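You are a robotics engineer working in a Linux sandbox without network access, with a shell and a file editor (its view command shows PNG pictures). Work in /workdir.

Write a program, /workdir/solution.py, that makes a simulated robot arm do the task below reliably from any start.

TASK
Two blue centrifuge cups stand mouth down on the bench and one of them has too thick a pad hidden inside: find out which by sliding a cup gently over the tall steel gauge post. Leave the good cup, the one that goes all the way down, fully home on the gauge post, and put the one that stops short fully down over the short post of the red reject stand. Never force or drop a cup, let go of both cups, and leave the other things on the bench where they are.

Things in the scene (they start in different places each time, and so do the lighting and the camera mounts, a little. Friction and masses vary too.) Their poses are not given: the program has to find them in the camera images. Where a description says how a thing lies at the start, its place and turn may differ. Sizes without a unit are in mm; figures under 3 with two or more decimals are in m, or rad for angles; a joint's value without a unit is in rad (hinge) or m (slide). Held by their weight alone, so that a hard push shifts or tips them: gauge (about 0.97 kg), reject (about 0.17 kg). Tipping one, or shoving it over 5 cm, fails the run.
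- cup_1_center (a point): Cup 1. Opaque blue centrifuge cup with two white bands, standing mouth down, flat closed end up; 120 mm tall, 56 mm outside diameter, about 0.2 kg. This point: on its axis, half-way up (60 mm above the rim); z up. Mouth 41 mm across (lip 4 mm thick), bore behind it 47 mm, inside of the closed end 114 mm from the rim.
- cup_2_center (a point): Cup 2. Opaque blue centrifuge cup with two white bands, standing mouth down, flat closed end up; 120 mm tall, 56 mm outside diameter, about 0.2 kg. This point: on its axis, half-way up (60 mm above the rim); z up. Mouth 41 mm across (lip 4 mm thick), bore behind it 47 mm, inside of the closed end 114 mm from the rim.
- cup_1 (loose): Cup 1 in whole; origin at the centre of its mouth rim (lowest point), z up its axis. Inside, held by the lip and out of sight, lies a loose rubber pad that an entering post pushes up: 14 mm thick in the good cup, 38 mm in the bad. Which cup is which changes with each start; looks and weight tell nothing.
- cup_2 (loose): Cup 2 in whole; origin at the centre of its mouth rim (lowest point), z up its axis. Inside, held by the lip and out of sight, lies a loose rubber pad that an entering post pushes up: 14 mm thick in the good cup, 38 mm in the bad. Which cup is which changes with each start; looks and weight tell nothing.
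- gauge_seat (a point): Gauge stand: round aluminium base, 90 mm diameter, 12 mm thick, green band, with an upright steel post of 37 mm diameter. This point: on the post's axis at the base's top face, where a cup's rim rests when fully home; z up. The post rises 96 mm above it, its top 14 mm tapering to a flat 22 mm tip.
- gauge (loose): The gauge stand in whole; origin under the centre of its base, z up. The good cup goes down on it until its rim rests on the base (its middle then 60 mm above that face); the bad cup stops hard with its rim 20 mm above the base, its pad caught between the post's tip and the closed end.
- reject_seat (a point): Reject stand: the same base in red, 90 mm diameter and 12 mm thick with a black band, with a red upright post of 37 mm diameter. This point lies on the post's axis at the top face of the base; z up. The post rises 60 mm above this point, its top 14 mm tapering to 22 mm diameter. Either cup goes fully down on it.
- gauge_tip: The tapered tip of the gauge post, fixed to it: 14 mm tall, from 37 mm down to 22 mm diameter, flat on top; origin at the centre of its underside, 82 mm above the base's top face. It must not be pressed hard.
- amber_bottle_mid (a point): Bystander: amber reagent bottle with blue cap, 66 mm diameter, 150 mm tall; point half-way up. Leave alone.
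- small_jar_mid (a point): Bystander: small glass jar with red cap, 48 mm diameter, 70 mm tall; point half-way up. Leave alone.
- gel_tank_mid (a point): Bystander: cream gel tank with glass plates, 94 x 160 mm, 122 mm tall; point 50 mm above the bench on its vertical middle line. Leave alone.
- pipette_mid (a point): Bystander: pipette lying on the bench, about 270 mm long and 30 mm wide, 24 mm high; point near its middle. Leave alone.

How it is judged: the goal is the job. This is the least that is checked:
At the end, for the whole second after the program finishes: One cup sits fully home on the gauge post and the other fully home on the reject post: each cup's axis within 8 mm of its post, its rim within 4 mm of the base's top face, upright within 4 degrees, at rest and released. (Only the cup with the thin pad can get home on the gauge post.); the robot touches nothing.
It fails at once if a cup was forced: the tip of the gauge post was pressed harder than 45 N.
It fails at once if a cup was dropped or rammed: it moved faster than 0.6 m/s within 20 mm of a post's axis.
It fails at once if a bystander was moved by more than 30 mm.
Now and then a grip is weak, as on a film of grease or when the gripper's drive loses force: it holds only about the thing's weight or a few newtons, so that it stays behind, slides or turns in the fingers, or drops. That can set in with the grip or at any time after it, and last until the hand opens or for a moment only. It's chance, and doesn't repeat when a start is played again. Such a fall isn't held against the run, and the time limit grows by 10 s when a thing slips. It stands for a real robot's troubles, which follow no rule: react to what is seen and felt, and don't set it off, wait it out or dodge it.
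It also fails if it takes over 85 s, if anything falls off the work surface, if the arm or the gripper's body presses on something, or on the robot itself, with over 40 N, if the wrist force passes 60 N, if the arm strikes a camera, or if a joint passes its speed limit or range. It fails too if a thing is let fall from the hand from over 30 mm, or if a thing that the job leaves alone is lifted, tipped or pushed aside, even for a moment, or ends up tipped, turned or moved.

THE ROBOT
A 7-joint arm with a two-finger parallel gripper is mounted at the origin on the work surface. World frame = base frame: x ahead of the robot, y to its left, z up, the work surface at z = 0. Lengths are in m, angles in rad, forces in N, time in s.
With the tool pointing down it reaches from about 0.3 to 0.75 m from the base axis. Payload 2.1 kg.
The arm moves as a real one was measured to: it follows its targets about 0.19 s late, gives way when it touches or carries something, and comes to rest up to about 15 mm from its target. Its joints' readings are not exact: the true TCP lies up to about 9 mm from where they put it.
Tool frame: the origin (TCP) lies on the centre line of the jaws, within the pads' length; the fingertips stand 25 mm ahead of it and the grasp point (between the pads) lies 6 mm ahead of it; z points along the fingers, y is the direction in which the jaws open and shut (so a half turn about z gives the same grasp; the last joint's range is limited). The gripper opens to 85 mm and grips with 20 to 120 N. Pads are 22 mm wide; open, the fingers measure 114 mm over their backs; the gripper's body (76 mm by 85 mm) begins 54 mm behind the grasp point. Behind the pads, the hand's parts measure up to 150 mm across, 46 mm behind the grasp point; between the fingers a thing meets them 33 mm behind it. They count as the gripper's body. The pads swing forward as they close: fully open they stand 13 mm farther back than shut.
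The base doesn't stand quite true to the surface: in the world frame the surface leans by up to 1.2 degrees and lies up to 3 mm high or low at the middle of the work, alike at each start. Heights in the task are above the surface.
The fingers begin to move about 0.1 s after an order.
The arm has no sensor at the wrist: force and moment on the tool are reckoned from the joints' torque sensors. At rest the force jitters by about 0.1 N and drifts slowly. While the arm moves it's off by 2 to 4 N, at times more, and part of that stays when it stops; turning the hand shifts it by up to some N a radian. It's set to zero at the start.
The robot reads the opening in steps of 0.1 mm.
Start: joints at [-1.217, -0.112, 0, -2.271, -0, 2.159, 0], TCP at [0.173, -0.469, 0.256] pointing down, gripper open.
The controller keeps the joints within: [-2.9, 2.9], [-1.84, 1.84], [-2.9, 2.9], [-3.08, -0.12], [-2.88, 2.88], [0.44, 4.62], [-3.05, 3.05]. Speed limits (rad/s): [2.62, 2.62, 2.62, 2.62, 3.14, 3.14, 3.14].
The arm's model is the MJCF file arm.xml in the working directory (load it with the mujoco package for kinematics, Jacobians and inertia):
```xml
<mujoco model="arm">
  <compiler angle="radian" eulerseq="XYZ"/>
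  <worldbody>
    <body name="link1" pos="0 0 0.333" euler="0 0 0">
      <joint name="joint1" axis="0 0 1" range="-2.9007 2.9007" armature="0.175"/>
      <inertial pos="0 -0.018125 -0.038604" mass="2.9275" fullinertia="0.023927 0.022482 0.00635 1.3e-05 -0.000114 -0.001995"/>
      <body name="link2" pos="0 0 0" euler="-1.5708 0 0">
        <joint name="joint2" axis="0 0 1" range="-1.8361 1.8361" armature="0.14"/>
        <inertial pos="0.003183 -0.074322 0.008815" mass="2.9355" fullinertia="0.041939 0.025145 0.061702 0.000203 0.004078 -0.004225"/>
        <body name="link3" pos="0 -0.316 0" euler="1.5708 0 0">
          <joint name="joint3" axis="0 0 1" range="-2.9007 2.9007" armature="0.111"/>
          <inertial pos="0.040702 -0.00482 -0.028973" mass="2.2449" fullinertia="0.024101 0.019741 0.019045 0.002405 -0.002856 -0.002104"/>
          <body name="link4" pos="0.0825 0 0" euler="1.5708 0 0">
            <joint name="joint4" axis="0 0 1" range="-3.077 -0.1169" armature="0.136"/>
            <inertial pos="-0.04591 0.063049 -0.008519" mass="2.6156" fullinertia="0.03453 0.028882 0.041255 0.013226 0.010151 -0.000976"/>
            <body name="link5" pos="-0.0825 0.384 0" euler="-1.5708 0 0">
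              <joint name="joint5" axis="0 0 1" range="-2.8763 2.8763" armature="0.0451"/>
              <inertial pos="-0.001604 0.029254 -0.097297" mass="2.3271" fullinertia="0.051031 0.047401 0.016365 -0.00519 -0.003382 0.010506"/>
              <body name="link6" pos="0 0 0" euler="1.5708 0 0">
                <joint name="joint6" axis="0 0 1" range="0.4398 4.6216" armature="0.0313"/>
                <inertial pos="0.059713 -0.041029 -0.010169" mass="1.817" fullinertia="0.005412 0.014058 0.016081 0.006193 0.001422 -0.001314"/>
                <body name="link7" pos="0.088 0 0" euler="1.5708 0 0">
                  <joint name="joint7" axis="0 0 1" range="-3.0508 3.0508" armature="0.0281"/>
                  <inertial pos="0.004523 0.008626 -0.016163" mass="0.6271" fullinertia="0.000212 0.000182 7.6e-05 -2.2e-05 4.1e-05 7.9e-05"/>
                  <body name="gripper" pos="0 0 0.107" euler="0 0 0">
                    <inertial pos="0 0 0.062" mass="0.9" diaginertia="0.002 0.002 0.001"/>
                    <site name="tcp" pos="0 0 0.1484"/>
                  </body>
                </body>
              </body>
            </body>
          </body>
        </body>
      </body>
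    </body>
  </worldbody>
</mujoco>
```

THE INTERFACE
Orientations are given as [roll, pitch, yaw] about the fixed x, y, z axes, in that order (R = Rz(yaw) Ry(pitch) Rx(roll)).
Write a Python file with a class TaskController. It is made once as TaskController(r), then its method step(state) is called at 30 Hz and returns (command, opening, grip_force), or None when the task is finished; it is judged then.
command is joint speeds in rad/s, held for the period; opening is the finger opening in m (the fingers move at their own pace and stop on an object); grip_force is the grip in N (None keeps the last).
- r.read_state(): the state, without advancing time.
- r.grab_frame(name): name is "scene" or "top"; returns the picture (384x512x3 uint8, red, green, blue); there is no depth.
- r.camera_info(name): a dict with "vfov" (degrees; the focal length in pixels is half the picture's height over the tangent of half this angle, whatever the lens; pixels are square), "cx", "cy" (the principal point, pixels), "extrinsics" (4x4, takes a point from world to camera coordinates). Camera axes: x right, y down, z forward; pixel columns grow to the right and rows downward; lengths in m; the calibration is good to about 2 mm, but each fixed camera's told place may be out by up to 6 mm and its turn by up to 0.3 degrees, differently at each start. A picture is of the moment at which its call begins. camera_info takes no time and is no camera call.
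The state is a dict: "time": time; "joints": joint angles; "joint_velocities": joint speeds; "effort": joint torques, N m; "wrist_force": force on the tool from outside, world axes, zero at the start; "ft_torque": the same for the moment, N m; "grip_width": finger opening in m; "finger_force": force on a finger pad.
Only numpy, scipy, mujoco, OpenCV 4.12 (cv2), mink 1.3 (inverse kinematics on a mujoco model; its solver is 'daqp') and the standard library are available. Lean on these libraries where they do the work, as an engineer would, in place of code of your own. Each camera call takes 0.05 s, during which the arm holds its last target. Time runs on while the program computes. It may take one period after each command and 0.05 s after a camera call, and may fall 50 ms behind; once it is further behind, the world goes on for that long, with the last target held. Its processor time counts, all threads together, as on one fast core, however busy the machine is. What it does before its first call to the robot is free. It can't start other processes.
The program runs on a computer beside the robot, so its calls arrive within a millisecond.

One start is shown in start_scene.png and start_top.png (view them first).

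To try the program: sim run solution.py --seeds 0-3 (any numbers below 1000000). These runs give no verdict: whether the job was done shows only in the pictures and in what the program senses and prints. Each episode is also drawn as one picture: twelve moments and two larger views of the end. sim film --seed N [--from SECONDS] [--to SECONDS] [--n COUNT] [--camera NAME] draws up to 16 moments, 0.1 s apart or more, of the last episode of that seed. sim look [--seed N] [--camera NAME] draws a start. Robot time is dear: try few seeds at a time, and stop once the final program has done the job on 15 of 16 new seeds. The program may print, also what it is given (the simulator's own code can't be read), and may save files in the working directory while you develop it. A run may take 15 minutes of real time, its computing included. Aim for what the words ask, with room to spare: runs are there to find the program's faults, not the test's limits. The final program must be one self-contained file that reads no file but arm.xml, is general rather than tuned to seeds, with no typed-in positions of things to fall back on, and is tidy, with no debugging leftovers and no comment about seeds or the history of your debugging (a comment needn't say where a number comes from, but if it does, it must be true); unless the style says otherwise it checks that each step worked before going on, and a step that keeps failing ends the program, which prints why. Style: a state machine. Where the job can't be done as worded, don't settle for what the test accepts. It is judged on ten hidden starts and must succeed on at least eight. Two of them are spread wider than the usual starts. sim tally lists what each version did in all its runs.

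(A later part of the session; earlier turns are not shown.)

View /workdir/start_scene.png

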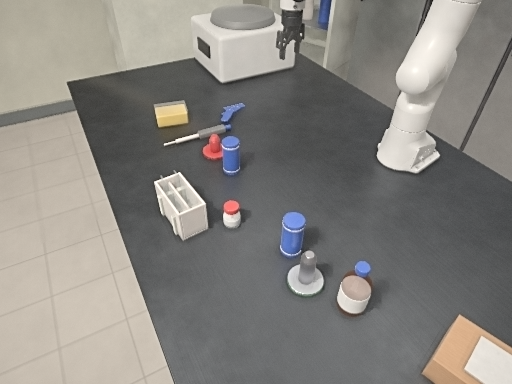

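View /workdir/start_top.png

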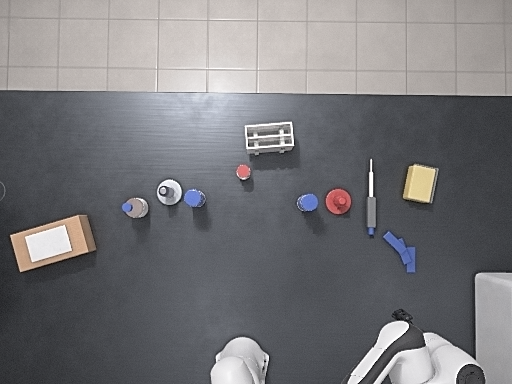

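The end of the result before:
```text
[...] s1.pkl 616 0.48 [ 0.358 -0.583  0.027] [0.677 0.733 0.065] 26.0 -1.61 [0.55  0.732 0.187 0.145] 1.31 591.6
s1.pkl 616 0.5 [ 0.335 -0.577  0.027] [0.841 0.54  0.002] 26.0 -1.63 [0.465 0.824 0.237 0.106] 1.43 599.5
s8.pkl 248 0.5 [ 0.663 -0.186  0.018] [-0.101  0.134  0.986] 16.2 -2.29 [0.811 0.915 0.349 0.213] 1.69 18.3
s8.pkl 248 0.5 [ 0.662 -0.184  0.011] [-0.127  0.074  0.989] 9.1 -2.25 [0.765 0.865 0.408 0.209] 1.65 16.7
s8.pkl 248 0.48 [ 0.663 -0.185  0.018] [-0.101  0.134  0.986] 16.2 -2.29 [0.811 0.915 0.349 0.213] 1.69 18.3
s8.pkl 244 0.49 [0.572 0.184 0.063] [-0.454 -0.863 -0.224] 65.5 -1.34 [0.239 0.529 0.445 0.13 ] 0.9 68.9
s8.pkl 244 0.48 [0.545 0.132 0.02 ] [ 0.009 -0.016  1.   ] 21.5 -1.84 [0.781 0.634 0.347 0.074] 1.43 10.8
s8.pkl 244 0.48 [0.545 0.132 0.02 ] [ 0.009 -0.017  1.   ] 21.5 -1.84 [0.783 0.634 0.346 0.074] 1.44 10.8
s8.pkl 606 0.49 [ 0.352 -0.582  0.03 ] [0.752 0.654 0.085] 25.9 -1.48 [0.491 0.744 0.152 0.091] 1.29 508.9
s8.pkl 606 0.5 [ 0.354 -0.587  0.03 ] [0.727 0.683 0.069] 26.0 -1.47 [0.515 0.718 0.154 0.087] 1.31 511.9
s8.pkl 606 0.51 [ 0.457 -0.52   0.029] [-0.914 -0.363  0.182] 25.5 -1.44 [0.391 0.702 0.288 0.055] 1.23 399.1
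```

```bash
cd /workdir; cat > solution.py <<'E'
"""Sort two centrifuge cups by trying one of them on a gauge post.

A state machine (TaskController) runs the job.  It rests on three helpers:
  Bench  what the two cameras show: the stands, the cups and the room around them;
  Arm    smooth tool motions, with the arm's lag and friction compensated;
  Hand   a Kalman filter for where the hand, and the cup in it, really are.
Positions are in the frame of the adjusted cameras, except those of Arm.
"""
from collections import Counter, deque
from dataclasses import dataclass
from itertools import product

import cv2
import mink
import mujoco
import numpy as np
from scipy.optimize import differential_evolution, least_squares
from scipy.spatial.transform import Rotation

cv2.setNumThreads(1)

DT = 1 / 30
UP = np.array([0.0, 0.0, 1.0])

# Sizes of the things, in m.
CUP_H, CUP_R = 0.120, 0.028
BAND_R, BAND_LOW, BAND_HIGH = 0.0287, 0.0175, 0.108   # the white bands, measured in pictures
BASE_R, BASE_H = 0.045, 0.012
POST_R, TIP_R, TAPER = 0.0185, 0.011, 0.014
POST_H = {"gauge": 0.096, "reject": 0.060}
SHORT_BY = 0.020          # how far above its seat the bad cup stops on the gauge
SEAT_TOLERANCE = 0.006    # how well a cup's height on a post must agree with home or short
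TALLEST = 0.155           # nothing on the bench reaches higher

# Handling, in m and N.
OPEN, NARROW = 0.085, 0.075
GRIP_FORCE, TOUCH_FORCE, CRASH_FORCE = 60.0, 5.0, 30.0
GRASP_DEPTH = 0.017       # TCP below the closed end of a held cup
TEST_LIFT = 0.025         # first lift, to see that the grip holds
HOVER = 0.030             # rim above a post's tip before it is lowered
TRAVEL_Z = 0.210          # TCP height at which the empty hand clears everything
OVERFLY_Z = 0.180         # rim height at which a held cup clears everything
REACH = 0.33, 0.75        # working distances from the base axis
MAX_TRIES = 4

# Spheres (x, y, z, radius in the tool frame) that cover the open hand and the wrist.
HAND_SHAPE = np.array(
    [[0, side * y, z, r] for side in (-1, 1)
     for y, z, r in ((0.046, 0.008, 0.012), (0.050, -0.015, 0.015), (0.056, -0.040, 0.019))]
    + [[0, 0, z, r] for z, r in ((-0.075, 0.043), (-0.120, 0.043), (-0.170, 0.050), (-0.230, 0.060))])


class Failure(Exception):
    """The job cannot go on; the message says why."""


def unit(v):
    return v / (np.linalg.norm(v, axis=-1, keepdims=True) + 1e-12)


def gap(a, b):
    """Horizontal distance between two points."""
    return float(np.hypot(*(a - b)[:2]))


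def heading(angle):
    return np.array([np.cos(angle), np.sin(angle), 0.0])


def swing(a, b):
    """The shortest rotation that turns direction a into direction b."""
    return Rotation.align_vectors([b], [a])[0]


# ------------------------------------------------------------------ pictures

class Camera:
    """A pinhole camera, and the outlines that round things have in its picture."""

    def __init__(self, focal, centre, rot, pos):
        self.focal, self.centre, self.rot, self.pos = focal, centre, rot, pos

    @classmethod
    def told(cls, info, rows):
        ext = np.asarray(info["extrinsics"], float)
        focal = rows / 2 / np.tan(np.radians(info["vfov"]) / 2)
        return cls(focal, np.array([info["cx"], info["cy"]]), ext[:3, :3], -ext[:3, :3].T @ ext[:3, 3])

    def moved(self, by):
        turn = Rotation.from_rotvec(by[3:]).as_matrix()
        return Camera(self.focal, self.centre, self.rot @ turn, self.pos + by[:3])

    def project(self, points):
        local = (points - self.pos) @ self.rot.T
        return self.focal * local[..., :2] / local[..., 2:] + self.centre

    def ray(self, px):
        flat = (np.asarray(px, float) - self.centre) / self.focal
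        return unit(np.concatenate([flat, np.ones_like(flat[..., :1])], -1) @ self.rot)

    def scale(self, z):
        """Pixels per m at height z, for a camera that looks down."""
        return self.focal / (self.pos[2] - z)

    def arc(self, centre, radius, half_span=180, axis=UP, n=36):
        """Pixels and outward normals of the part of a circle that is nearest the camera."""
        side = unit(np.cross(axis, self.pos - centre))
        near = np.cross(side, axis)
        angle = np.radians(np.linspace(-half_span, half_span, n))[:, None]
        px, ahead = (self.project(centre + radius * (np.cos(a) * near + np.sin(a) * side))
                     for a in (angle, angle + 0.01))
        normal = unit(ahead - px)[:, ::-1] * [1, -1]
        return px, normal * np.sign(((px - self.project(centre)) * normal).sum(1))[:, None]

    def flanks(self, foot, radius, low, high, axis=UP, n=12):
        """Pixels and outward normals of the two straight sides of a cylinder."""
        side = unit(np.cross(axis, self.pos - foot))
        spine = foot + np.linspace(low, high, n)[:, None] * axis
        px = self.project(np.r_[spine + radius * side, spine - radius * side])
        return px, unit(px - self.project(np.r_[spine, spine]))

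    def paint(self, mask, value, foot, radius, length, axis=UP):
        """Fill the silhouette of a cylinder in a mask."""
        ends = np.vstack([self.arc(foot + h * axis, radius, axis=axis)[0] for h in (0, length)])
        cv2.fillConvexPoly(mask, cv2.convexHull(ends.round().astype(np.int32)), value)


class Picture:
    def __init__(self, rgb):
        r, g, b = cv2.split(np.asarray(rgb, np.float32))
        self.light = 0.3 * r + 0.59 * g + 0.11 * b
        self.blue = b - (r + g) / 2
        self.red = r - (g + b) / 2
        # Cup blue and thin white lines, each from 0 to 1.
        self.tint = np.clip(2.2 * self.blue / (self.light + 30), 0, 1)
        fine = cv2.GaussianBlur(self.light, (0, 0), 0.6) - cv2.medianBlur(self.light, 5)
        self.lines = np.sqrt(np.clip(fine / 60, 0, 1))


def sample(img, px):
    return cv2.remap(img, px.astype(np.float32), None, cv2.INTER_CUBIC, borderMode=cv2.BORDER_REPLICATE)


def edge(img, outline, signed=True, reach=0.8):
    """Cue: the image falls (or, unsigned, changes) outwards across the shifted outline."""
    px, normal = outline

    def score(shifts):
        step = sample(img, px + shifts - reach * normal) - sample(img, px + shifts + reach * normal)
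        return (np.sqrt(abs(step)) * (np.sign(step) if signed else 1)).mean(1)
    return score


def ridge(img, outline, reach=1.5):
    """Cue: a thin bright line runs along the shifted outline."""
    px, normal = outline

    def score(shifts):
        beside = np.maximum(sample(img, px + shifts - reach * normal), sample(img, px + shifts + reach * normal))
        return np.sqrt(np.maximum(sample(img, px + shifts) - beside, 0)).mean(1)
    return score


def match(cues, window):
    """The shift in pixels at which the cues fit best, and their mean score there."""
    best = np.zeros(2)
    for half, step in ((window, 1.0), (0.75, 0.25), (0.2, 0.1)):
        grid = np.arange(-half, half + 1e-6, step)
        shifts = np.stack(np.meshgrid(grid, grid), -1).reshape(-1, 1, 2) + best
        total = sum(cue(shifts) for cue in cues) / len(cues)
        best = shifts[total.argmax(), 0]
    return best, float(total.max())


def disc_response(img, radius):
    """High at the centre of a bright disc of this radius, whatever its contrast; at most 1."""
    k = int(radius + 3)
    y, x = np.mgrid[-k:k + 1, -k:k + 1].astype(np.float32)
    dist = np.hypot(x, y) + 1e-6
    ring = np.exp(-0.5 * ((dist - radius) / 0.7) ** 2)
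    ring /= ring.sum()
    gx, gy = (cv2.Sobel(img, cv2.CV_32F, *order) / 8 for order in ((1, 0), (0, 1)))
    strength = np.hypot(gx, gy) + 8
    return -cv2.filter2D(gx / strength, -1, ring * x / dist) - cv2.filter2D(gy / strength, -1, ring * y / dist)


def peaks(response, count, floor=0.3):
    """Pixels and values of the highest separate peaks."""
    response, found = response.copy(), []
    for _ in range(count):
        _, value, _, at = cv2.minMaxLoc(response)
        if value > floor:
            found.append((np.array(at, float), value))
        cv2.circle(response, at, 10, -1, -1)
    return found


def cup_likeness(camera, pic, middles, axes):
    """How well a picture agrees with each of many cup poses (rows of middles and axes)."""
    view = unit(camera.pos - middles)
    facing = (axes * view).sum(1, keepdims=True)
    side = unit(np.cross(axes, view))
    near = np.cross(side, axes)
    front = np.where(facing > 0, 1.0, -1.0)

    def mean(img, along, radius, angle):
        outward = np.cos(angle)[:, None] * near[:, None] + np.sin(angle)[:, None] * side[:, None]
        points = middles[:, None] + (along + 0 * facing)[..., None] * axes[:, None] + radius * outward
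        return sample(img, camera.project(points)).mean(1)

    half, spine = np.radians(np.linspace(-75, 75, 7)), np.linspace(-0.035, 0.035, 5)

    def outline(grow):
        end = front * np.full(7, CUP_H / 2 + grow)
        along = np.c_[-end, end, np.tile(spine, (len(axes), 2))]
        return mean(pic.tint, along, CUP_R + grow, np.r_[half, half + np.pi, np.repeat([0.5, -0.5], 5) * np.pi])

    body = mean(pic.tint, spine, CUP_R, np.zeros(5))
    bands = mean(pic.lines, np.repeat([BAND_LOW, BAND_HIGH], 7) - CUP_H / 2, BAND_R, np.tile(half, 2))
    closed = mean(pic.tint, front * np.full(4, CUP_H / 2), 0.008, np.arange(4) * np.pi / 2) - 0.5
    facing = facing[:, 0]
    return outline(-0.004) - outline(0.004) + 0.5 * body + 1.3 * bands * np.sqrt(1 - facing ** 2) + 0.3 * closed * facing


# --------------------------------------------------------------------- bench

@dataclass(eq=False)
class Cup:
    rim: np.ndarray           # centre of the mouth
    axis: np.ndarray          # from the mouth to the closed end
    place: str = "bench"      # "bench", "gauge" or "reject"
    lift: float = 0.0         # rim above the seat, for a cup on a stand

    @property
    def lying(self):
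        return self.axis[2] < np.cos(np.radians(50))

    def sits(self, place, lift=0.0):
        return self.place == place and abs(self.lift - lift) < SEAT_TOLERANCE


class Bench:
    """Finds the things on the bench.  A stand's position is the centre of its underside."""

    SEEN = 3.0                # least score of a match that is believed
    MID = 0.04                # height of the point by which a thing is sighted from the side

    def __init__(self, robot):
        self.robot = robot
        self.top = self.scene = None
        self.origin, self.normal = np.zeros(3), UP
        self.stands, self.cups = {}, []
        self.edges = self.other_blue = None

    def shoot(self, name, frames=1):
        return Picture(np.mean([self.robot.grab_frame(name) for _ in range(frames)], 0, np.float32))

    def height(self, points):
        return (points - self.origin) @ self.normal

    def at_height(self, point, height):
        return point + (height - self.height(point)) * self.normal

    def seat(self, name):
        return self.stands[name] + BASE_H * self.normal

    def point(self, camera, px, height):
        """The point that is seen at px and lies at this height above the bench."""
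        ray = camera.ray(px)
        return camera.pos + ray * ((height - self.height(camera.pos)) / (ray @ self.normal))[..., None]

    def foot(self, camera, px, height):
        return self.point(camera, px, height) - height * self.normal

    # -- finding things

    def stand_responses(self, top):
        radius = BASE_R * self.top.scale(BASE_H)
        red = disc_response(top.red, radius)
        return {"gauge": disc_response(top.light, radius) - np.maximum(red, 0), "reject": red}

    def cup_response(self, top):
        return disc_response(top.blue, CUP_R * self.top.scale(CUP_H))

    def refine(self, kind, top, px):
        """The exact pixel of a cup's closed end or a stand's base, seen from above."""
        if kind == "cup":
            cues = [edge(top.blue, self.top.arc(self.point(self.top, px, CUP_H), CUP_R), reach=1.2)]
        else:
            rim = self.top.arc(self.point(self.top, px, BASE_H), BASE_R, n=48)
            cues = [edge(top.light, rim)] + ([edge(top.red, rim, reach=1.2)] if kind == "reject" else [])
        return px + match(cues, 2)[0]

    def band_cues(self, scene, rim, axis):
        return [ridge(scene.light, self.scene.arc(rim + h * axis, BAND_R, 80, axis)) for h in (BAND_LOW, BAND_HIGH)]

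    def side_cues(self, kind, scene, foot):
        if kind == "cup":
            return self.band_cues(scene, foot, self.normal)
        face = foot + BASE_H * self.normal
        rim = self.scene.arc(face, BASE_R, 140, n=48)
        cues = [edge(scene.light, rim, signed=kind == "gauge"),
                edge(scene.light, self.scene.flanks(face, POST_R, 0.005, POST_H[kind] - TAPER), signed=False),
                edge(scene.light, self.scene.arc(face + POST_H[kind] * self.normal, TIP_R, n=16))]
        return cues + ([edge(scene.red, rim, reach=1.2)] if kind == "reject" else [])

    def first_look(self):
        """Find both stands and both cups, and fit the cameras and the bench plane to them."""
        top, scene = self.shoot("top", 2), self.shoot("scene", 2)
        self.top, self.scene = (Camera.told(self.robot.camera_info(name), len(top.light))
                                for name in ("top", "scene"))
        things = []
        for kind, response in {**self.stand_responses(top), "cup": self.cup_response(top)}.items():
            height, count = (CUP_H, 2) if kind == "cup" else (BASE_H, 1)

            def merit(peak):
                side = match(self.side_cues(kind, scene, self.foot(self.top, peak[0], height)), 7)[1]
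                return peak[1] + 0.04 * side

            best = sorted(peaks(response, count + 2), key=merit)[-count:]
            things += [(kind, self.refine(kind, top, px), height) for px, _ in best]
        if len(things) < 4:
            return False
        feet = np.array([self.foot(self.top, px, height) for _, px, height in things])
        common, _ = match([cue for (kind, _, _), foot in zip(things, feet)
                           for cue in self.side_cues(kind, scene, foot)], 10)
        sightings = []
        for (kind, _, _), foot in zip(things, feet):
            px = self.scene.project(foot + self.MID * self.normal) + common
            shift, score = match(self.side_cues(kind, scene, self.foot(self.scene, px, self.MID)), 2)
            sightings.append((px + shift, score > self.SEEN))
        feet = self.adjust(things, sightings, feet)
        self.stands = {"gauge": feet[0], "reject": feet[1]}
        self.cups = [Cup(foot, self.normal) for foot in feet[2:]]
        self.other_blue = cv2.dilate(self.unexplained_blue(top), np.ones((5, 5)))
        self.map_edges(top)
        return True

    def adjust(self, things, sightings, feet):
        """Bundle adjustment of the camera poses, the bench plane and the things on it."""
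        middle = feet.mean(0)
        prior = np.r_[np.full(12, 0.003), 0.002, 0.008, 0.008]
        heights = np.array([height for _, _, height in things])[:, None]
        top_px = np.array([px for _, px, _ in things])
        scene_px, seen = (np.array(column) for column in zip(*sightings))

        def unpack(x):
            xy = x[15:].reshape(-1, 2)
            points = np.c_[xy, x[12] + (xy - middle[:2]) @ x[13:15]]
            return self.top.moved(x[:6]), self.scene.moved(x[6:12]), points, unit(np.r_[-x[13:15], 1])

        def residual(x):
            top, scene, points, normal = unpack(x)
            errors = np.r_[top.project(points + heights * normal) - top_px,
                           (scene.project(points + self.MID * normal) - scene_px)[seen]].ravel() / 0.25
            return np.r_[x[:15] / prior, errors / (1 + (errors / 2) ** 2) ** 0.25]

        fit = least_squares(residual, np.r_[np.zeros(15), feet[:, :2].ravel()], x_scale=0.003, max_nfev=20)
        self.top, self.scene, feet, self.normal = unpack(fit.x)
        self.origin = feet.mean(0)
        return feet

    def look_again(self):
        """Update the stands and find the cups, with the arm out of the way."""
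        top, scene = self.shoot("top", 2), self.shoot("scene", 2)
        for name, response in self.stand_responses(top).items():
            near = np.zeros_like(response)
            self.top.paint(near, 1, self.stands[name], 0.05, BASE_H)
            for px, _ in peaks(response * near, 1):
                self.stands[name] = self.foot(self.top, self.refine(name, top, px), BASE_H)
        self.cups = []
        for px, _ in peaks(self.cup_response(top) * (self.other_blue == 0), 2, 0.5):
            if cup := self.standing_cup(scene, self.refine("cup", top, px)):
                self.cups.append(cup)
        if len(self.cups) < 2:
            stray = cv2.morphologyEx(self.unexplained_blue(top) & ~self.other_blue, cv2.MORPH_CLOSE, np.ones((5, 5)))
            _, _, stats, centres = cv2.connectedComponentsWithStats(stray)
            for area, px in zip(stats[1:, cv2.CC_STAT_AREA], centres[1:]):
                if area > 120 and len(self.cups) < 2 and (cup := self.fallen_cup(top, scene, px)):
                    self.cups.append(cup)
        self.map_edges(top)

    def unexplained_blue(self, top):
        mask = (top.blue > 30).astype(np.uint8)
        for cup in self.cups:
            self.top.paint(mask, 0, cup.rim, CUP_R + 0.008, CUP_H, cup.axis)
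        return mask

    def standing_cup(self, scene, px):
        """The cup whose closed end is at px from above, if it is upright on the bench or on a post."""
        options = [Cup(self.foot(self.top, px, CUP_H), self.normal)]
        for name, foot in self.stands.items():
            if gap(options[0].rim, foot) < BASE_R + CUP_R - 0.010:
                for lift in np.arange(-0.004, POST_H[name], 0.002):
                    rim = self.seat(name) + lift * self.normal
                    end = self.point(self.top, px, BASE_H + lift + CUP_H)
                    options.append(Cup(rim, unit(end - rim), name, float(lift)))
        if len(options) > 1:
            del options[0]
        sideways = np.array([[[dx, 0.0]] for dx in (-1, -0.5, 0, 0.5, 1)])

        def score(cup):
            upper = self.scene.project(cup.rim + 0.9 * CUP_H * cup.axis)
            if sample(scene.blue, upper[None, None])[0, 0] < 8:
                return 0
            return (sum(cue(sideways) for cue in self.band_cues(scene, cup.rim, cup.axis)) / 2).max()

        best = max(options, key=score)
        return best if score(best) > self.SEEN else None

    def fallen_cup(self, top, scene, px):
        """Fit a cup in any pose to both pictures, with its middle near px from above."""
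        def pose(x, flip):
            x = x.T.reshape(-1, 5)
            tilt = Rotation.from_rotvec(np.c_[x[:, 3:], np.zeros(len(x))])
            return self.point(self.top, px + x[:, :2], x[:, 2]), flip * tilt.apply(self.normal)

        def cost(x, flip):
            middles, axes = pose(x, flip)
            rise = np.clip(abs(axes @ self.normal), 0, 1)
            sunk = CUP_H / 2 * rise + CUP_R * np.sqrt(1 - rise ** 2) - self.height(middles)
            return (50 * np.maximum(sunk - 0.002, 0) - cup_likeness(self.top, top, middles, axes)
                    - cup_likeness(self.scene, scene, middles, axes))

        def search(low, high, flip, rounds):
            fit = differential_evolution(cost, np.c_[low, high], (flip,), popsize=24, maxiter=rounds, tol=0,
                                         mutation=(0.3, 0.8), recombination=0.9, polish=False,
                                         vectorized=True, updating="deferred", seed=0)
            return fit.fun, flip, fit.x

        x = search([-7, -7, 0.024, -1.65, -1.65], [7, 7, 0.170, 1.65, 1.65], 1, 45)[2]
        near = np.array([2.5, 2.5, 0.006, 0.12, 0.12])
        flips = (1, -1) if np.hypot(*x[3:]) > 1.2 else (1,)
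        misfit, flip, x = min(search(x - near, x + near, flip, 18) for flip in flips)
        if misfit > -2.2:
            return None
        (middle,), (axis,) = pose(x, flip)
        cup = Cup(middle - CUP_H / 2 * axis, axis)
        for name, foot in self.stands.items():
            if gap(cup.rim, foot) < 0.015:
                cup.place, cup.lift = name, float(self.height(cup.rim) - BASE_H)
        return cup

    def sight_held_cup(self, rim, axis, window):
        """The ray on which the centre of a held cup's lower band is seen, or None."""
        scene = self.shoot("scene")
        band = rim + BAND_LOW * axis
        line = ridge(scene.light, self.scene.arc(band, BAND_R, 80, axis))
        sides = edge(scene.blue, self.scene.flanks(rim, CUP_R, 0.025, 0.060, axis), reach=2.0)
        shift, _ = match([line, sides, lambda shifts: -0.15 * np.linalg.norm(shifts[:, 0], axis=1)], window)
        fine, score = match([lambda shifts: line(shifts + shift)], 0)
        if score < self.SEEN or sides(shift[None, None])[0] < 1.5:
            return None
        return self.scene.ray(self.scene.project(band) + shift + fine)

    # -- room to move

    def map_edges(self, top):
        """Every strong edge seen from above, but for those of the stands, counts as part of a thing."""
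        self.edges = cv2.Canny(np.clip(top.light, 0, 255).astype(np.uint8), 150, 320, L2gradient=True)
        for name, foot in self.stands.items():
            self.top.paint(self.edges, 0, foot, BASE_R + 0.012, BASE_H)
            self.top.paint(self.edges, 0, foot, POST_R + 0.008, BASE_H + POST_H[name])

    def room(self, handled, goal=None, low=False):
        """A function that gives the horizontal room around points, as seen from above.

        The handled cup and its stands are left out.  The stands' bases count only for low work.
        """
        mask = self.edges.copy()
        for cup in self.cups:
            self.top.paint(mask, 0, cup.rim - 0.007 * cup.axis, CUP_R + 0.009, CUP_H + 0.014, cup.axis)
        for outline in cv2.findContours(mask, cv2.RETR_LIST, cv2.CHAIN_APPROX_SIMPLE)[0]:
            if max(cv2.boundingRect(outline)[2:]) < 0.22 * self.top.scale(0):
                cv2.fillConvexPoly(mask, cv2.convexHull(outline), 255)
        for cup in self.cups:
            if cup is not handled:
                self.top.paint(mask, 255, cup.rim, CUP_R, CUP_H, cup.axis)
        for name, foot in self.stands.items():
            if low or name not in (goal, handled.place):
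                self.top.paint(mask, 255, foot, POST_R, BASE_H + POST_H[name])
            if low:
                self.top.paint(mask, 255, foot, BASE_R, BASE_H)
        distance = cv2.distanceTransform(255 - mask, cv2.DIST_L2, 5)

        def measure(points):
            flat = points.reshape(1, -1, 3)
            return (sample(distance, self.top.project(flat)) / self.top.scale(flat[..., 2])).reshape(points.shape[:-1])
        return measure

    def free_spots(self, handled, near):
        """Places on the bench with room for a cup and the hand, the nearest first."""
        spots = np.array([self.at_height(radius * heading(angle), 0)
                          for radius in np.arange(0.40, 0.67, 0.03) for angle in np.arange(-0.7, 0.71, 0.07)])
        room = self.room(handled, low=True)
        free = np.minimum(room(spots), room(spots + CUP_H * UP)) > CUP_R + 0.045
        return sorted(spots[free], key=lambda spot: gap(spot, near))


def hand_clearances(room, tcp, rot):
    """The room left around each part of the hand at a pose, and on its way straight down to it."""
    centres, radii = tcp + rot.apply(HAND_SHAPE[:, :3]), HAND_SHAPE[:, 3]
    centres = centres + np.array([0, 0.04, 0.08])[:, None, None] * UP
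    return np.where(centres[..., 2] - radii < TALLEST, room(centres) - radii, np.inf).min(0)


# ----------------------------------------------------------------------- arm

class Arm:
    """Follows a reference tool pose (pos, rot), given in the frame of the joint readings."""

    # The arm acts like these springs and dampers, in the joints and at the flange, with this
    # dry friction.  The values were checked against a logged free motion.
    K_JOINT = np.diag([40.0, 30, 50, 25, 35, 25, 10])
    D_JOINT = np.diag([4.0, 6, 5, 5, 3, 2, 1])
    K_FLANGE = np.diag([400.0] * 3 + [15] * 3)
    D_FLANGE = np.diag([37.0] * 3 + [2] * 3)
    FRICTION = np.array([0.54, 1.0, 0.55, 0.8, 0.8, 0.8, 0.36])
    KP, KI, MAX_SPEED = 0.4, 2.0, 2.0

    def __init__(self):
        self.model = mujoco.MjModel.from_xml_path("arm.xml")
        self.data = mujoco.MjData(self.model)
        self.ik = mink.Configuration(self.model)
        self.reach = mink.FrameTask("tcp", "site", 1.0, 0.5, lm_damping=1e-3)
        self.posture = mink.PostureTask(self.model, [0, 0, 0.02, 0, 0, 0, 0])
        self.posture.set_target(np.zeros(7))
        self.limits = [mink.ConfigurationLimit(self.model, min_distance_from_limits=0.08)]

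    def start(self, joints):
        self.target = np.array(joints)
        self.ik.update(self.target)
        self.plan = deque([self.target.copy()] * 4, maxlen=4)
        self.trim = np.zeros(7)
        self.yielding = False     # in contact the integral action is held
        self.sense(joints)
        self.pos, self.rot = self.tcp.copy(), Rotation.from_matrix(self.axes)

    def sense(self, joints):
        self.joints = np.array(joints)
        self.data.qpos[:] = joints
        mujoco.mj_forward(self.model, self.data)
        self.tcp = self.data.site_xpos[0].copy()
        self.axes = self.data.site_xmat[0].reshape(3, 3).copy()

    def jacobian(self, point):
        jac = np.zeros((6, 7))
        mujoco.mj_jac(self.model, self.data, jac[:3], jac[3:], point, self.model.body("gripper").id)
        return jac

    def solve(self, config, pos, rot):
        self.reach.set_target(mink.SE3.from_rotation_and_translation(mink.SO3.from_matrix(rot.as_matrix()), pos))
        for _ in range(2):
            step = mink.solve_ik(config, [self.reach, self.posture], DT, "daqp", 1e-6, limits=self.limits)
            config.integrate_inplace(step, DT)

    def can_follow(self, poses):
        """Whether gliding through these poses keeps within the joints' ranges and off the arm's base."""
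        config, pos, rot = mink.Configuration(self.model, self.ik.q), self.pos, self.rot
        for next_pos, next_rot in poses:
            turn = (next_rot * rot.inv()).as_rotvec()
            steps = 1 + int(np.linalg.norm(turn) / 0.15 + np.linalg.norm(next_pos - pos) / 0.05)
            for s in np.arange(1, steps + 1) / steps:
                before = config.q
                self.solve(config, pos + s * (next_pos - pos), Rotation.from_rotvec(s * turn) * rot)
                if (np.linalg.norm(self.reach.compute_error(config)) > 0.004 or abs(config.q - before).max() > 0.4
                        or np.hypot(*config.data.body("link6").xpos[:2]) < 0.19):
                    return False
            pos, rot = next_pos, next_rot
        return True

    def command(self):
        """Joint speeds for this period."""
        self.solve(self.ik, self.pos, self.rot)
        self.plan.append(self.ik.q)
        due, before, now, ahead = self.plan
        speed, accel = (ahead - before) / (2 * DT), (ahead - 2 * now + before) / DT ** 2
        jac = self.jacobian(self.data.body("gripper").xpos)
        stiffness = self.K_JOINT + jac.T @ self.K_FLANGE @ jac
        error = due - self.joints
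        if not self.yielding:
            bound = 2.5 * self.FRICTION
            self.trim = np.clip(self.trim + self.KI * DT * stiffness @ error, -bound, bound)
        torque = np.zeros(7)
        mujoco.mj_mulM(self.model, self.data, torque, np.clip(accel, -5, 5))
        torque += (self.D_JOINT + jac.T @ self.D_FLANGE @ jac) @ speed + self.trim
        torque += 0.8 * self.FRICTION * np.clip(speed / 0.005, -1, 1)
        wanted = now + self.KP * error + np.linalg.solve(stiffness, torque)
        rate = (wanted - self.target) / DT
        rate /= max(1.0, abs(rate).max() / self.MAX_SPEED)
        self.target += rate * DT
        return rate

    def glide(self, pos, rot=None, speed=0.22, bulge=np.zeros(3)):
        """Move the reference along a line, bowed by bulge at its middle, with a smooth start and stop."""
        start, start_rot = self.pos, self.rot
        turn = np.zeros(3) if rot is None else (rot * start_rot.inv()).as_rotvec()
        length = np.hypot(np.linalg.norm(pos - start), 2.2 * np.linalg.norm(bulge))
        duration = max(length / speed, 2.4 * np.sqrt(length), np.linalg.norm(turn) / 0.8, 0.2)
        steps = int(np.ceil(duration / DT))
        for u in np.arange(1, steps + 1) / steps:
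            s = (1 - np.cos(np.pi * u)) / 2
            self.pos = start + s * (pos - start) + 4 * s * (1 - s) * bulge
            self.rot = Rotation.from_rotvec(s * turn) * start_rot
            yield


class Hand:
    """Estimates how the arm's readings differ from what the cameras see, and how the cup is held.

    State: joint offsets (7), shift and turn of the cameras' frame (3 + 3), and the held cup's rim in
    the tool frame (3).
    """

    RIM = slice(13, 16)
    # The filter starts from this cell's calibration: the mean of its own results in trial runs.
    CALIBRATION = 1e-3 * np.array([2.4, 2.5, 1.5, -4.4, 2.8, -2.9, 0, -0.2, 2.6, 0.1, 1.6, 0.6, 1.0])

    def __init__(self, arm, middle):
        self.arm, self.middle = arm, middle
        self.x = np.r_[self.CALIBRATION, np.zeros(3)]
        self.cov = np.diag(np.r_[np.full(13, 0.003), np.zeros(3)] ** 2)
        self.axis_in_tool = -UP

    def sensitivity(self, point):
        """How the seen position of a point on the hand depends on the state."""
        turn = np.cross(np.eye(3), point - self.middle).T
        return np.c_[self.arm.jacobian(point)[:3], np.eye(3), turn, np.zeros((3, 3))]

    def reference(self, point, rot=None, in_tool=np.zeros(3)):
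        """The arm's reference position that brings a point of the tool frame to a seen point."""
        offset = self.sensitivity(self.arm.tcp + self.arm.axes @ in_tool) @ self.x
        return point - offset - (self.arm.rot if rot is None else rot).apply(in_tool)

    def rim_reference(self, point, rot=None):
        return self.reference(point, rot, self.x[self.RIM])

    def take_cup(self, rim_in_tool, axis_in_tool):
        self.x[self.RIM], self.axis_in_tool = rim_in_tool, axis_in_tool
        self.cov[self.RIM], self.cov[:, self.RIM] = 0, 0
        self.loosen([0.015, 0.001, 0.015])

    def loosen(self, sigma):
        """Allow for the cup having moved in the fingers."""
        self.cov[self.RIM, self.RIM] += np.diag(np.square(sigma))

    def rim_model(self):
        model = self.sensitivity(self.arm.tcp + self.arm.axes @ self.x[self.RIM])
        model[:, self.RIM] = self.arm.axes
        return model

    def rim(self):
        return self.arm.tcp + self.rim_model() @ self.x

    def axis(self):
        return self.arm.axes @ self.axis_in_tool

    def innovation(self, point, directions, sigma):
        model = directions @ self.rim_model()
        noise = np.diag(np.broadcast_to(np.square(sigma), len(directions)))
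        return directions @ (point - self.rim()), model, model @ self.cov @ model.T + noise

    def agrees(self, point, directions, sigma):
        """Whether it is credible that the rim is at point, as far as these directions go."""
        miss, _, spread = self.innovation(point, directions, sigma)
        return miss @ np.linalg.solve(spread, miss) < 4 ** 2

    def observe(self, point, directions, sigma):
        miss, model, spread = self.innovation(point, directions, sigma)
        gain = np.linalg.solve(spread, model @ self.cov).T
        self.x += gain @ miss
        self.cov -= gain @ spread @ gain.T


# ------------------------------------------------------------- state machine

class TaskController:
    """Each state is a generator that yields once per period and returns the next state.

    survey > decide > approach > grip > lift > carry > align > insert > release > withdraw > inspect > decide
    A cup that stops short goes from insert straight to lift, bound for the reject stand.
    A cup that slides, will not go on its post or has fallen over is stood on the bench by
    move_aside or stand_up and set_down, and is taken afresh.
    """

    def __init__(self, robot):
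        self.arm, self.bench, self.hand = Arm(), Bench(robot), None
        self.state = robot.read_state()
        self.arm.start(self.state["joints"])
        self.start_pos = self.arm.pos
        self.opening, self.holding = OPEN, False
        self.forces = deque(maxlen=3)
        self.tries = Counter()
        self.cup = self.goal = None       # the cup being handled and the place it is bound for
        self.spare = None                 # where the other cup stood
        self.grasp = self.upright = None  # planned poses: on the cup, and where a fallen cup is stood
        self.route = None                 # bulge and rim height of the way to the goal
        self.aim = np.zeros(3)            # correction of the post's position, learnt by touch
        self.sidestep = 0.0               # correction of the grasp along the jaws
        self.catches, self.regrip = 0, False
        self.enter(self.survey)

    def enter(self, state):
        self.current, self.running = state, state()

    def step(self, state):
        self.state = state
        self.arm.sense(state["joints"])
        self.forces.append(np.array(state["wrist_force"]))
        try:
            self.watch()
            while True:
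                try:
                    next(self.running)
                    return self.arm.command(), self.opening, GRIP_FORCE
                except StopIteration as finished:
                    if finished.value is None:
                        return None
                    self.enter(finished.value)
        except Failure as why:
            self.say(f"giving up: {why}")
            return None

    def watch(self):
        """Checks that hold in every state."""
        if np.linalg.norm(self.forces, axis=1).min() > CRASH_FORCE:
            raise Failure("the hand ran into something")
        if self.holding and self.state["grip_width"] < 2 * CUP_R - 0.008:
            self.retry("the cup slipped out of the fingers")
            self.enter(self.release)

    # -- moving and sensing

    def say(self, text):
        print(f"{self.state['time']:5.1f} s  {text}")

    def retry(self, what):
        self.tries[what] += 1
        if self.tries[what] >= MAX_TRIES:
            raise Failure(f"{what}, {MAX_TRIES} times")
        self.say(what)

    def wait(self, seconds):
        for _ in range(round(seconds / DT)):
            yield

    def rim_height(self):
        return self.bench.height(self.hand.rim())

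    def rise(self, distance, speed=0.1):
        yield from self.arm.glide(self.arm.pos + max(distance, 0) * self.bench.normal, speed=speed)

    def lower(self, distance, speed, down=None):
        """Lower the hand until it touches (True) or has gone the distance (False).

        speed is a function of the distance gone.
        """
        down = -self.bench.normal if down is None else down
        start, gone, rate = self.arm.pos, 0.0, 0.0
        at_rest = self.forces[-1][2]
        free = [at_rest + 2.0]            # the reading rises a little as soon as the arm goes down
        touched = False
        while gone < distance and not touched:
            rate += np.clip(min(speed(gone), 0.01 + 3 * (distance - gone)) - rate, -0.3 * DT, 0.3 * DT)
            gone += rate * DT
            self.arm.pos = start + gone * down
            yield
            if 0.006 < gone < 0.022:
                free.append(min(self.forces[-1][2], at_rest + 4.0))
            touched = min(force[2] for force in self.forces) - np.median(free) > TOUCH_FORCE
        if touched:
            self.arm.yielding = True
            yield from self.arm.glide(self.arm.tcp + 0.002 * down)
        return touched

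    def sight_cup(self, window):
        """Look at the held cup: a point on its rim's line of sight, the directions across it, the noise."""
        axis = self.hand.axis()
        ray = self.bench.sight_held_cup(self.hand.rim(), axis, window)
        if ray is None:
            return None
        side = unit(np.cross(ray, UP))
        return self.bench.scene.pos - BAND_LOW * axis, np.array([side, np.cross(side, ray)]), 0.001

    def cup_slid(self):
        """Update the held cup from a picture, and tell whether it has moved in the fingers."""
        sighting = self.sight_cup(12)
        if sighting is None:
            return False
        slid = not self.hand.agrees(*sighting)
        if slid:
            self.hand.loosen([0.005, 0.0, 0.015])
        self.hand.observe(*sighting)
        return slid

    def grip_failing(self):
        return self.cup_slid() or self.state["finger_force"] < GRIP_FORCE / 3

    # -- planning

    def pointing(self, axis, yaw):
        """The tool's orientation when it points against an axis."""
        return swing(UP, axis) * Rotation.from_euler("xyz", [np.pi, 0, yaw])

    def best_turn(self, rim, axis):
        """The hand's orientation on a cup at this pose: clear of the neighbours, with little turning."""
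        now = self.arm.rot.as_euler("xyz")[2]
        yaws = now + np.radians(np.arange(-170, 171, 10))
        yaws = yaws[abs(yaws - np.arctan2(rim[1], rim[0])) < 2.2]
        room, tcp = self.bench.room(self.cup, self.goal), rim + (CUP_H - GRASP_DEPTH) * axis
        lean = swing(UP, axis)

        def cost(yaw):
            rot = lean * Rotation.from_euler("xyz", [np.pi, 0, yaw])
            return (np.maximum(0.03 - hand_clearances(room, tcp, rot), 0) ** 2).sum() + 5e-5 * abs(yaw - now)

        return self.pointing(axis, min(yaws, key=cost))

    def plan_route(self):
        """Bulge and rim height of the way to the goal: over bare bench if there is such a way."""
        start, end = self.hand.rim(), self.bench.stands[self.goal]
        start = self.bench.at_height(start, 0)
        tip = max(BASE_H + POST_H[name] for name in (self.goal, self.cup.place) if name in POST_H)
        room = self.bench.room(self.cup, self.goal)
        across = unit(np.cross(UP, end - start))
        s = np.linspace(0, 1, 40)[:, None]
        for bulge in sorted(np.arange(-0.16, 0.161, 0.02), key=abs):
            path = start + s * (end - start) + 4 * s * (1 - s) * bulge * across
            radius = np.linalg.norm(path[:, :2], axis=1)
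            clear = np.min([room(path + h * UP) for h in (0.02, 0.07, CUP_H)], 0) - CUP_R
            needed = np.clip(min(clear[0], clear[-1]) - 0.003, 0.012, 0.030)
            if clear.min() > needed and REACH[0] < radius.min() and radius.max() < REACH[1]:
                return bulge * across, tip + HOVER
        return np.zeros(3), OVERFLY_Z

    def plan_stand_up(self):
        """A slanted grasp on a lying cup's closed end, and the pose in which that grasp stands it up."""
        cup, room = self.cup, self.bench.room(self.cup, low=True)
        down = unit(cup.axis * cup.axis[2] - UP)
        spots = self.bench.free_spots(cup, self.bench.origin)[:30:3]
        saving = np.where(HAND_SHAPE[:, 1] != 0, (OPEN - NARROW) / 2, 0)
        for slant, depth, flip in product(np.radians([35, 25, 45]), (0.018, 0.026), (1, -1)):
            forward = np.cos(slant) * down - np.sin(slant) * cup.axis
            jaw = flip * unit(np.cross(cup.axis, forward))
            rot = Rotation.from_matrix(np.c_[np.cross(jaw, forward), jaw, forward])
            tcp = cup.rim + (CUP_H - depth) * cup.axis - 0.011 * forward
            high = self.bench.at_height(tcp, OVERFLY_Z + CUP_H - GRASP_DEPTH)
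            there = [(self.bench.at_height(tcp, TRAVEL_Z), rot), (tcp, rot), (high, rot)]
            if (hand_clearances(room, tcp, rot) + saving).min() < 0.002 or not self.arm.can_follow(there):
                continue
            for spot, turn in product(spots, (0, 0.7, -0.7, 1.4, -1.4)):
                outward = heading(np.arctan2(spot[1], spot[0]) + turn)
                right = Rotation.align_vectors([self.bench.normal, outward], [cup.axis, forward], [np.inf, 1])[0]
                end, end_rot = spot + right.apply(tcp - cup.rim), right * rot
                back = [(end + OVERFLY_Z * UP, end_rot), (end, end_rot), (end + 0.15 * UP, end_rot), self.lookout()]
                if hand_clearances(room, end, end_rot).min() > 0.012 and self.arm.can_follow(there + back):
                    return (tcp, rot), (spot, end_rot)
        raise Failure("a cup has fallen over where the hand cannot stand it up")

    def lookout(self):
        """A pose that leaves both cameras a clear view of the working area."""
        return np.array([0.30, np.clip(self.arm.pos[1], -0.15, 0.15), 0.34]), self.pointing(UP, 0.0)

    def around_base(self, pos):
        """The bulge that keeps the way to pos from cutting too near the arm's base."""
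        middle = (self.arm.pos + pos) / 2 * [1, 1, 0]
        return unit(middle) * max(REACH[0] + 0.02 - np.linalg.norm(middle), 0)

    # -- states

    def survey(self):
        while not self.bench.first_look():
            self.retry("could not find both cups and both stands")
            yield
        self.hand = Hand(self.arm, self.bench.origin)
        return self.decide

    def decide(self):
        """Choose the next move from where the cups are."""
        yield
        cups = self.bench.cups
        home = {cup.place: cup for cup in cups if cup.place != "bench" and cup.sits(cup.place)}
        if len(home) == 2:
            self.say("done: the good cup is home on the gauge, the bad one on the reject stand")
            return None
        loose = [cup for cup in cups if cup not in home.values()]
        perched = [cup for cup in loose if cup.place != "bench"]
        self.goal = "reject" if "gauge" in home else "gauge"
        if perched:
            self.cup = perched[0]
            if self.cup.sits("gauge", SHORT_BY):
                self.cup, self.goal = (home["reject"], "bench") if "reject" in home else (self.cup, "reject")
        elif self.spare is not None:
            self.cup = min(loose, key=lambda cup: gap(cup.rim, self.spare))
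        else:
            self.cup = min(loose, key=lambda cup: gap(cup.rim, self.arm.tcp) + gap(cup.rim, self.bench.seat("gauge")))
        self.spare = next(cup.rim for cup in cups if cup is not self.cup)
        self.tries["picks"] += 1
        if self.tries["picks"] > 2 * MAX_TRIES:
            raise Failure("the cups will not stay home on their posts")
        return self.approach

    def approach(self):
        """Bring the open fingers down around the cup."""
        cup = self.cup
        if cup.lying:
            self.grasp, self.upright = self.plan_stand_up()
            self.opening, back = NARROW, self.bench.normal
        else:
            self.grasp = cup.rim + (CUP_H - GRASP_DEPTH) * cup.axis, self.best_turn(cup.rim, cup.axis)
            back = cup.axis
        tcp, rot = self.grasp
        distance = max(0.06, (TRAVEL_Z - tcp[2]) / back[2])
        above = tcp + distance * back + rot.apply([0, self.sidestep, 0])
        yield from self.rise(above[2] - self.arm.pos[2], 0.2)
        yield from self.arm.glide(self.hand.reference(above), rot, bulge=self.around_base(above))
        yield from self.arm.glide(self.hand.reference(above))
        end = self.arm.pos - distance * back
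        touched = yield from self.lower(distance, lambda gone: 0.09 if distance - gone > 0.05 else 0.05, -back)
        if touched and np.linalg.norm(self.arm.tcp - end) > 0.010:
            self.retry("a finger touched something on its way down to the cup")
            self.sidestep = -0.008 if self.sidestep > 0 else 0.008
            self.spare = cup.rim
            return self.withdraw
        yield from self.wait(0.3)
        return self.grip

    def grip(self):
        self.arm.yielding = True
        self.opening = 0.0
        widths = deque(maxlen=6)
        for _ in range(60):
            yield
            widths.append(self.state["grip_width"])
            if widths[-1] < NARROW - 0.005 and np.ptp(widths) < 0.0004:
                break
        if abs(widths[-1] - 2 * CUP_R) > 0.006:
            self.retry("the fingers did not close on a cup")
            return self.release
        self.holding, self.regrip, self.catches, self.sidestep = True, False, 0, 0.0
        cup, (tcp, rot) = self.cup, self.grasp
        self.hand.take_cup(rot.inv().apply(cup.rim - tcp), rot.inv().apply(cup.axis))
        # The jaws push the cup sideways.  A cup that was not squarely on the bench is known less well.
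        square = cup.axis is self.bench.normal
        self.hand.observe(cup.rim, self.arm.axes.T, [0.0015, 0.010, 0.0005] if square else [0.003, 0.010, 0.003])
        if cup.lying:
            return self.stand_up
        if (sighting := self.sight_cup(5)) and self.hand.agrees(*sighting):
            self.hand.observe(*sighting)
        if not square:
            clear = 0.0 if cup.place in POST_H else 0.015
            level = swing(cup.axis, self.bench.normal) * rot
            yield from self.arm.glide(self.hand.rim_reference(self.hand.rim() + clear * UP, level), level, 0.03)
        return self.move_aside if self.goal == "bench" else self.lift

    def lift(self):
        """Raise the cup straight up until it is clear, and see that it comes along."""
        self.route, self.aim = self.plan_route(), np.zeros(3)
        flat_on_bench = self.cup.axis is self.bench.normal and self.cup.place == "bench"
        self.arm.yielding = self.cup.place != "bench"
        yield from self.rise(TEST_LIFT)
        yield from self.wait(0.2)
        failing = self.grip_failing()
        if not failing:
            yield from self.rise(self.route[1] - self.rim_height())
            self.arm.yielding = False
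            yield from self.wait(0.2)
            if not self.grip_failing():
                return self.carry
        self.retry("the cup slides in the fingers")
        if self.cup.place == "bench":
            return self.set_down if flat_on_bench else self.move_aside
        self.goal, self.regrip = self.cup.place, True
        return self.insert if failing else self.align

    def carry(self):
        bulge, height = self.route
        rot = self.best_turn(self.bench.seat(self.goal), self.bench.normal)
        end = self.hand.rim_reference(self.bench.at_height(self.bench.seat(self.goal), height), rot)
        yield from self.arm.glide(end, rot, 0.18, bulge)
        return self.align

    def align(self):
        """Bring the mouth over the post, by eye."""
        hover = self.bench.seat(self.goal) + (POST_H[self.goal] + HOVER) * self.bench.normal + self.aim
        yield from self.wait(0.2)
        for _ in range(4):
            if self.cup_slid():
                self.say("the cup has moved in the fingers")
            shift = self.hand.rim_reference(hover) - self.arm.pos
            yield from self.arm.glide(self.arm.pos + shift)
            if np.linalg.norm(shift) < 0.003:
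                break
            yield from self.wait(0.3)
        return self.insert

    def insert(self):
        """Slide the cup down the post until it stops, and judge it by where that is."""
        post, seat = POST_H[self.goal], self.bench.seat(self.goal)
        travel = self.rim_height() - BASE_H

        def speed(gone):
            left = travel - gone
            self.arm.yielding = left < post - 0.008
            return 0.055 if SHORT_BY + 0.015 < left < post - TAPER - 0.005 else 0.030

        touched = yield from self.lower(travel + 0.020, speed)
        lift = self.rim_height() - BASE_H
        self.say(f"the cup stopped {1000 * lift:.0f} mm above the {self.goal} seat")
        if lift > SHORT_BY + SEAT_TOLERANCE:
            return self.unhook
        short = self.goal == "gauge" and touched and lift > SHORT_BY - SEAT_TOLERANCE
        if short and not self.regrip and not any(cup.place == "reject" for cup in self.bench.cups):
            self.cup.rim, self.cup.place = seat + lift * self.bench.normal, "gauge"
            self.goal = "reject"
            return self.lift
        return self.release

    def unhook(self):
        """Learn from where the cup caught on the post, and lift it off for another try."""
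        self.retry(f"the cup caught on the {self.goal} post")
        tip = self.bench.seat(self.goal) + POST_H[self.goal] * self.bench.normal
        if self.bench.height(self.hand.rim()) > self.bench.height(tip) - 0.004:
            # The rim rests on the flat tip: that fixes its height, and the camera will give the rest.
            self.hand.loosen([0.006, 0.006, 0.015])
            self.hand.observe(tip, self.bench.normal[None], 0.0015)
        else:
            # The taper has pushed the cup towards the post's axis: go on a little further that way.
            pushed = (self.hand.rim() - tip - self.aim) * [1, 1, 0]
            self.aim = self.aim + pushed + 0.0015 * unit(pushed)
        yield from self.rise(self.bench.height(tip) + HOVER - self.rim_height())
        self.arm.yielding = False
        self.catches += 1
        return self.move_aside if self.catches == 3 else self.align

    def move_aside(self):
        """Take the cup to a free place on the bench."""
        spots = self.bench.free_spots(self.cup, self.hand.rim())
        if not spots:
            raise Failure("there is no free place to put a cup down")
        yield from self.rise(OVERFLY_Z - self.rim_height())
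        self.arm.yielding = False
        rot = self.best_turn(spots[0], self.bench.normal)
        yield from self.arm.glide(self.hand.rim_reference(spots[0] + OVERFLY_Z * UP, rot), rot, 0.18)
        return self.set_down

    def stand_up(self):
        """Lift a lying cup and turn it mouth down, over a free place."""
        spot, rot = self.upright
        self.say("standing a fallen cup up")
        self.arm.yielding = False
        yield from self.rise(OVERFLY_Z + CUP_H - GRASP_DEPTH - self.arm.pos[2], 0.15)
        yield from self.arm.glide(self.hand.rim_reference(spot + OVERFLY_Z * UP, rot), rot, 0.18)
        return self.set_down

    def set_down(self):
        yield from self.wait(0.2)
        travel = self.rim_height()
        yield from self.lower(travel + 0.025, lambda gone: 0.11 if travel - gone > 0.05 else 0.035)
        return self.release

    def release(self):
        self.holding, self.opening = False, OPEN
        for _ in range(60):
            yield
            if self.state["grip_width"] > OPEN - 0.005:
                return self.withdraw
        raise Failure("the fingers do not open")

    def withdraw(self):
        self.arm.yielding = False
        yield from self.rise(max(TRAVEL_Z + 0.02 - self.arm.pos[2], 0.05), 0.15)
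        self.opening = OPEN
        return self.inspect

    def inspect(self):
        """Draw the arm back out of the cameras' way and look where everything is."""
        yield from self.arm.glide(*self.lookout())
        yield from self.wait(0.2)
        self.bench.look_again()
        while len(self.bench.cups) < 2:
            self.retry("a cup is not to be seen")
            aside = self.start_pos * [1, 1, 0] + self.arm.pos[2] * UP
            yield from self.arm.glide(aside, bulge=self.around_base(aside))
            self.bench.look_again()
        return self.decide
E
cat > dev/t3.py <<'E'
import sys,pickle,time,glob; sys.path.insert(0,'.')
from solution import *
np.set_printoptions(precision=3,suppress=True,linewidth=200)
class R:
    def __init__(s,D): s.D=D; s.k=0
    def grab_frame(s,n): return [x for x in s.D['frames'] if x[1]==n][s.k][2]
    def camera_info(s,n): return s.D['info'][n]
    def read_state(s): return s.D['log'][0]
for f in sys.argv[1:]:
    r=R(pickle.load(open(f,'rb'))); c=TaskController(r); b=c.bench; t=time.time(); b.first_look(); t1=time.time(); r.k=-1; b.look_again()
    print(f,round(t1-t,2),round(time.time()-t1,2),[(k.place,round(k.lift*1e3,1),k.rim,k.axis) for k in b.cups])
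    for k in b.cups:
        if k.lying:
            c.arm.pos,c.arm.rot=c.lookout(); c.arm.ik.update(np.array([0,-.6,0,-2.6,0,2,0])); [c.arm.solve(c.arm.ik,c.arm.pos,c.arm.rot) for _ in range(20)]
            c.cup=k; t=time.time()
            try: (a,ra),(s,rs)=c.plan_stand_up(); print('   plan',a,ra.as_matrix()[:,2],s,rs.as_matrix()[:,2],time.time()-t)
            except Failure as e: print('   ',e,time.time()-t)
E
python dev/t3.py dev/drops/*.pkl dev/logs/s{1,3,5,6,8,9}.pkl; sed -i '/^    im=/,$d' dev/t1.py; python dev/t1.py
```

```text
0 True 0.4 0.16 [ 5.156e-01 -2.110e-02  5.000e-04] [-0.0041  0.0023  1.    ] [('bench', 0.0), ('bench', 0.0)]
1 True 0.35 0.15 [ 5.865e-01 -1.120e-02 -1.000e-04] [-0.0035  0.0038  1.    ] [('bench', 0.0), ('bench', 0.0)]
2 True 0.37 0.16 [ 0.5632  0.0338 -0.0006] [-0.0032  0.001   1.    ] [('bench', 0.0), ('bench', 0.0)]
3 True 0.42 0.16 [ 0.4874 -0.0298 -0.0007] [-0.0021  0.0073  1.    ] [('bench', 0.0), ('bench', 0.0)]
4 True 0.33 0.16 [6.232e-01 6.840e-02 4.000e-04] [9.0e-04 5.2e-03 1.0e+00] [('bench', 0.0), ('bench', 0.0)]
5 True 0.36 0.15 [ 5.669e-01 -5.300e-03  1.000e-04] [-1.0e-04  4.9e-03  1.0e+00] [('bench', 0.0), ('bench', 0.0)]
6 True 0.3 0.15 [ 6.201e-01 -4.050e-02 -3.000e-04] [-0.0049  0.009   0.9999] [('bench', 0.0), ('bench', 0.0)]
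7 True 0.33 0.12 [ 6.016e-01  4.700e-03 -1.000e-04] [-0.0027  0.0066  1.    ] [('bench', 0.0), ('bench', 0.0)]
8 True 0.22 0.1 [ 5.288e-01 -2.740e-02 -5.000e-04] [-0.0055  0.0075  1.    ] [('bench', 0.0), ('bench', 0.0)]
9 True 0.2 0.11 [ 0.5848  0.075  -0.    ] [-2.4e-03 -4.0e-04  1.0e+00] [('bench', 0.0), ('bench', 0.0)]
10 True 0.24 0.15 [ 6.143e-01  6.730e-02 -4.000e-04] [-0.0049  0.0081  1.    ] [('bench', 0.0), ('bench', 0.0)]
11 True 0.33 0.12 [ 5.319e-01 -2.080e-02 -1.000e-04] [-0.0011  0.0067  1.    ] [('bench', 0.0), ('bench', 0.0)]
12 True 0.24 0.11 [ 5.224e-01  7.150e-02 -2.000e-04] [-0.0045  0.006   1.    ] [('bench', 0.0), ('bench', 0.0)]
13 True 0.23 0.11 [5.877e-01 4.000e-02 4.000e-04] [-0.0061  0.0014  1.    ] [('bench', 0.0), ('bench', 0.0)]
14 True 0.23 0.11 [ 5.662e-01  1.530e-02 -5.000e-04] [-0.0058  0.0012  1.    ] [('bench', 0.0), ('bench', 0.0)]
15 True 0.24 0.11 [ 5.606e-01 -8.340e-02 -2.000e-04] [-1.7e-03  8.0e-04  1.0e+00] [('bench', 0.0), ('bench', 0.0)]
Traceback (most recent call last):
  File "/workdir/solution.py", line 422, in cost
    return (50 * np.maximum(sunk - 0.002, 0) - cup_likeness(self.top, top, middles, axes)
                                               ~~~~~~~~~~~~^^^^^^^^^^^^^^^^^^^^^^^^^^^^^^
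  File "/workdir/solution.py", line 222, in cup_likeness
    return outline(-0.004) - outline(0.004) + 0.5 * body + 1.3 * bands * np.sqrt(1 - facing ** 2) + 0.3 * closed * facing
           ~~~~~~~^^^^^^^^
  File "/workdir/solution.py", line 216, in outline
    return mean(pic.tint, along, CUP_R + grow, np.r_[half, half + np.pi, np.repeat([0.5, -0.5], 5) * np.pi])
  File "/workdir/solution.py", line 208, in mean
    points = middles[:, None] + (along + 0 * facing)[..., None] * axes[:, None] + radius * outward
                                 ~~~~~~^~~~~~~~~~~~
ValueError: operands could not be broadcast together with shapes (120,24) (120,) 

The above exception was the direct cause of the following exception:

Traceback (most recent call last):
  File "/workdir/dev/t3.py", line 10, in <module>
    r=R(pickle.load(open(f,'rb'))); c=TaskController(r); b=c.bench; t=time.time(); b.first_look(); t1=time.time(); r.k=-1; b.look_again()
                                                                                                                           ~~~~~~~~~~~~^^
  File "/workdir/solution.py", line 379, in look_again
    if area > 120 and len(self.cups) < 2 and (cup := self.fallen_cup(top, scene, px)):
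                                                     ~~~~~~~~~~~~~~~^^^^^^^^^^^^^^^^
  File "/workdir/solution.py", line 431, in fallen_cup
    x = search([-7, -7, 0.024, -1.65, -1.65], [7, 7, 0.170, 1.65, 1.65], 1, 45)[2]
        ~~~~~~^^^^^^^^^^^^^^^^^^^^^^^^^^^^^^^^^^^^^^^^^^^^^^^^^^^^^^^^^^^^^^^^^
  File "/workdir/solution.py", line 426, in search
    fit = differential_evolution(cost, np.c_[low, high], (flip,), popsize=24, maxiter=rounds, tol=0,
RuntimeError: The map-like callable must be of the form f(func, iterable), returning a sequence of numbers the same length as 'iterable'
```

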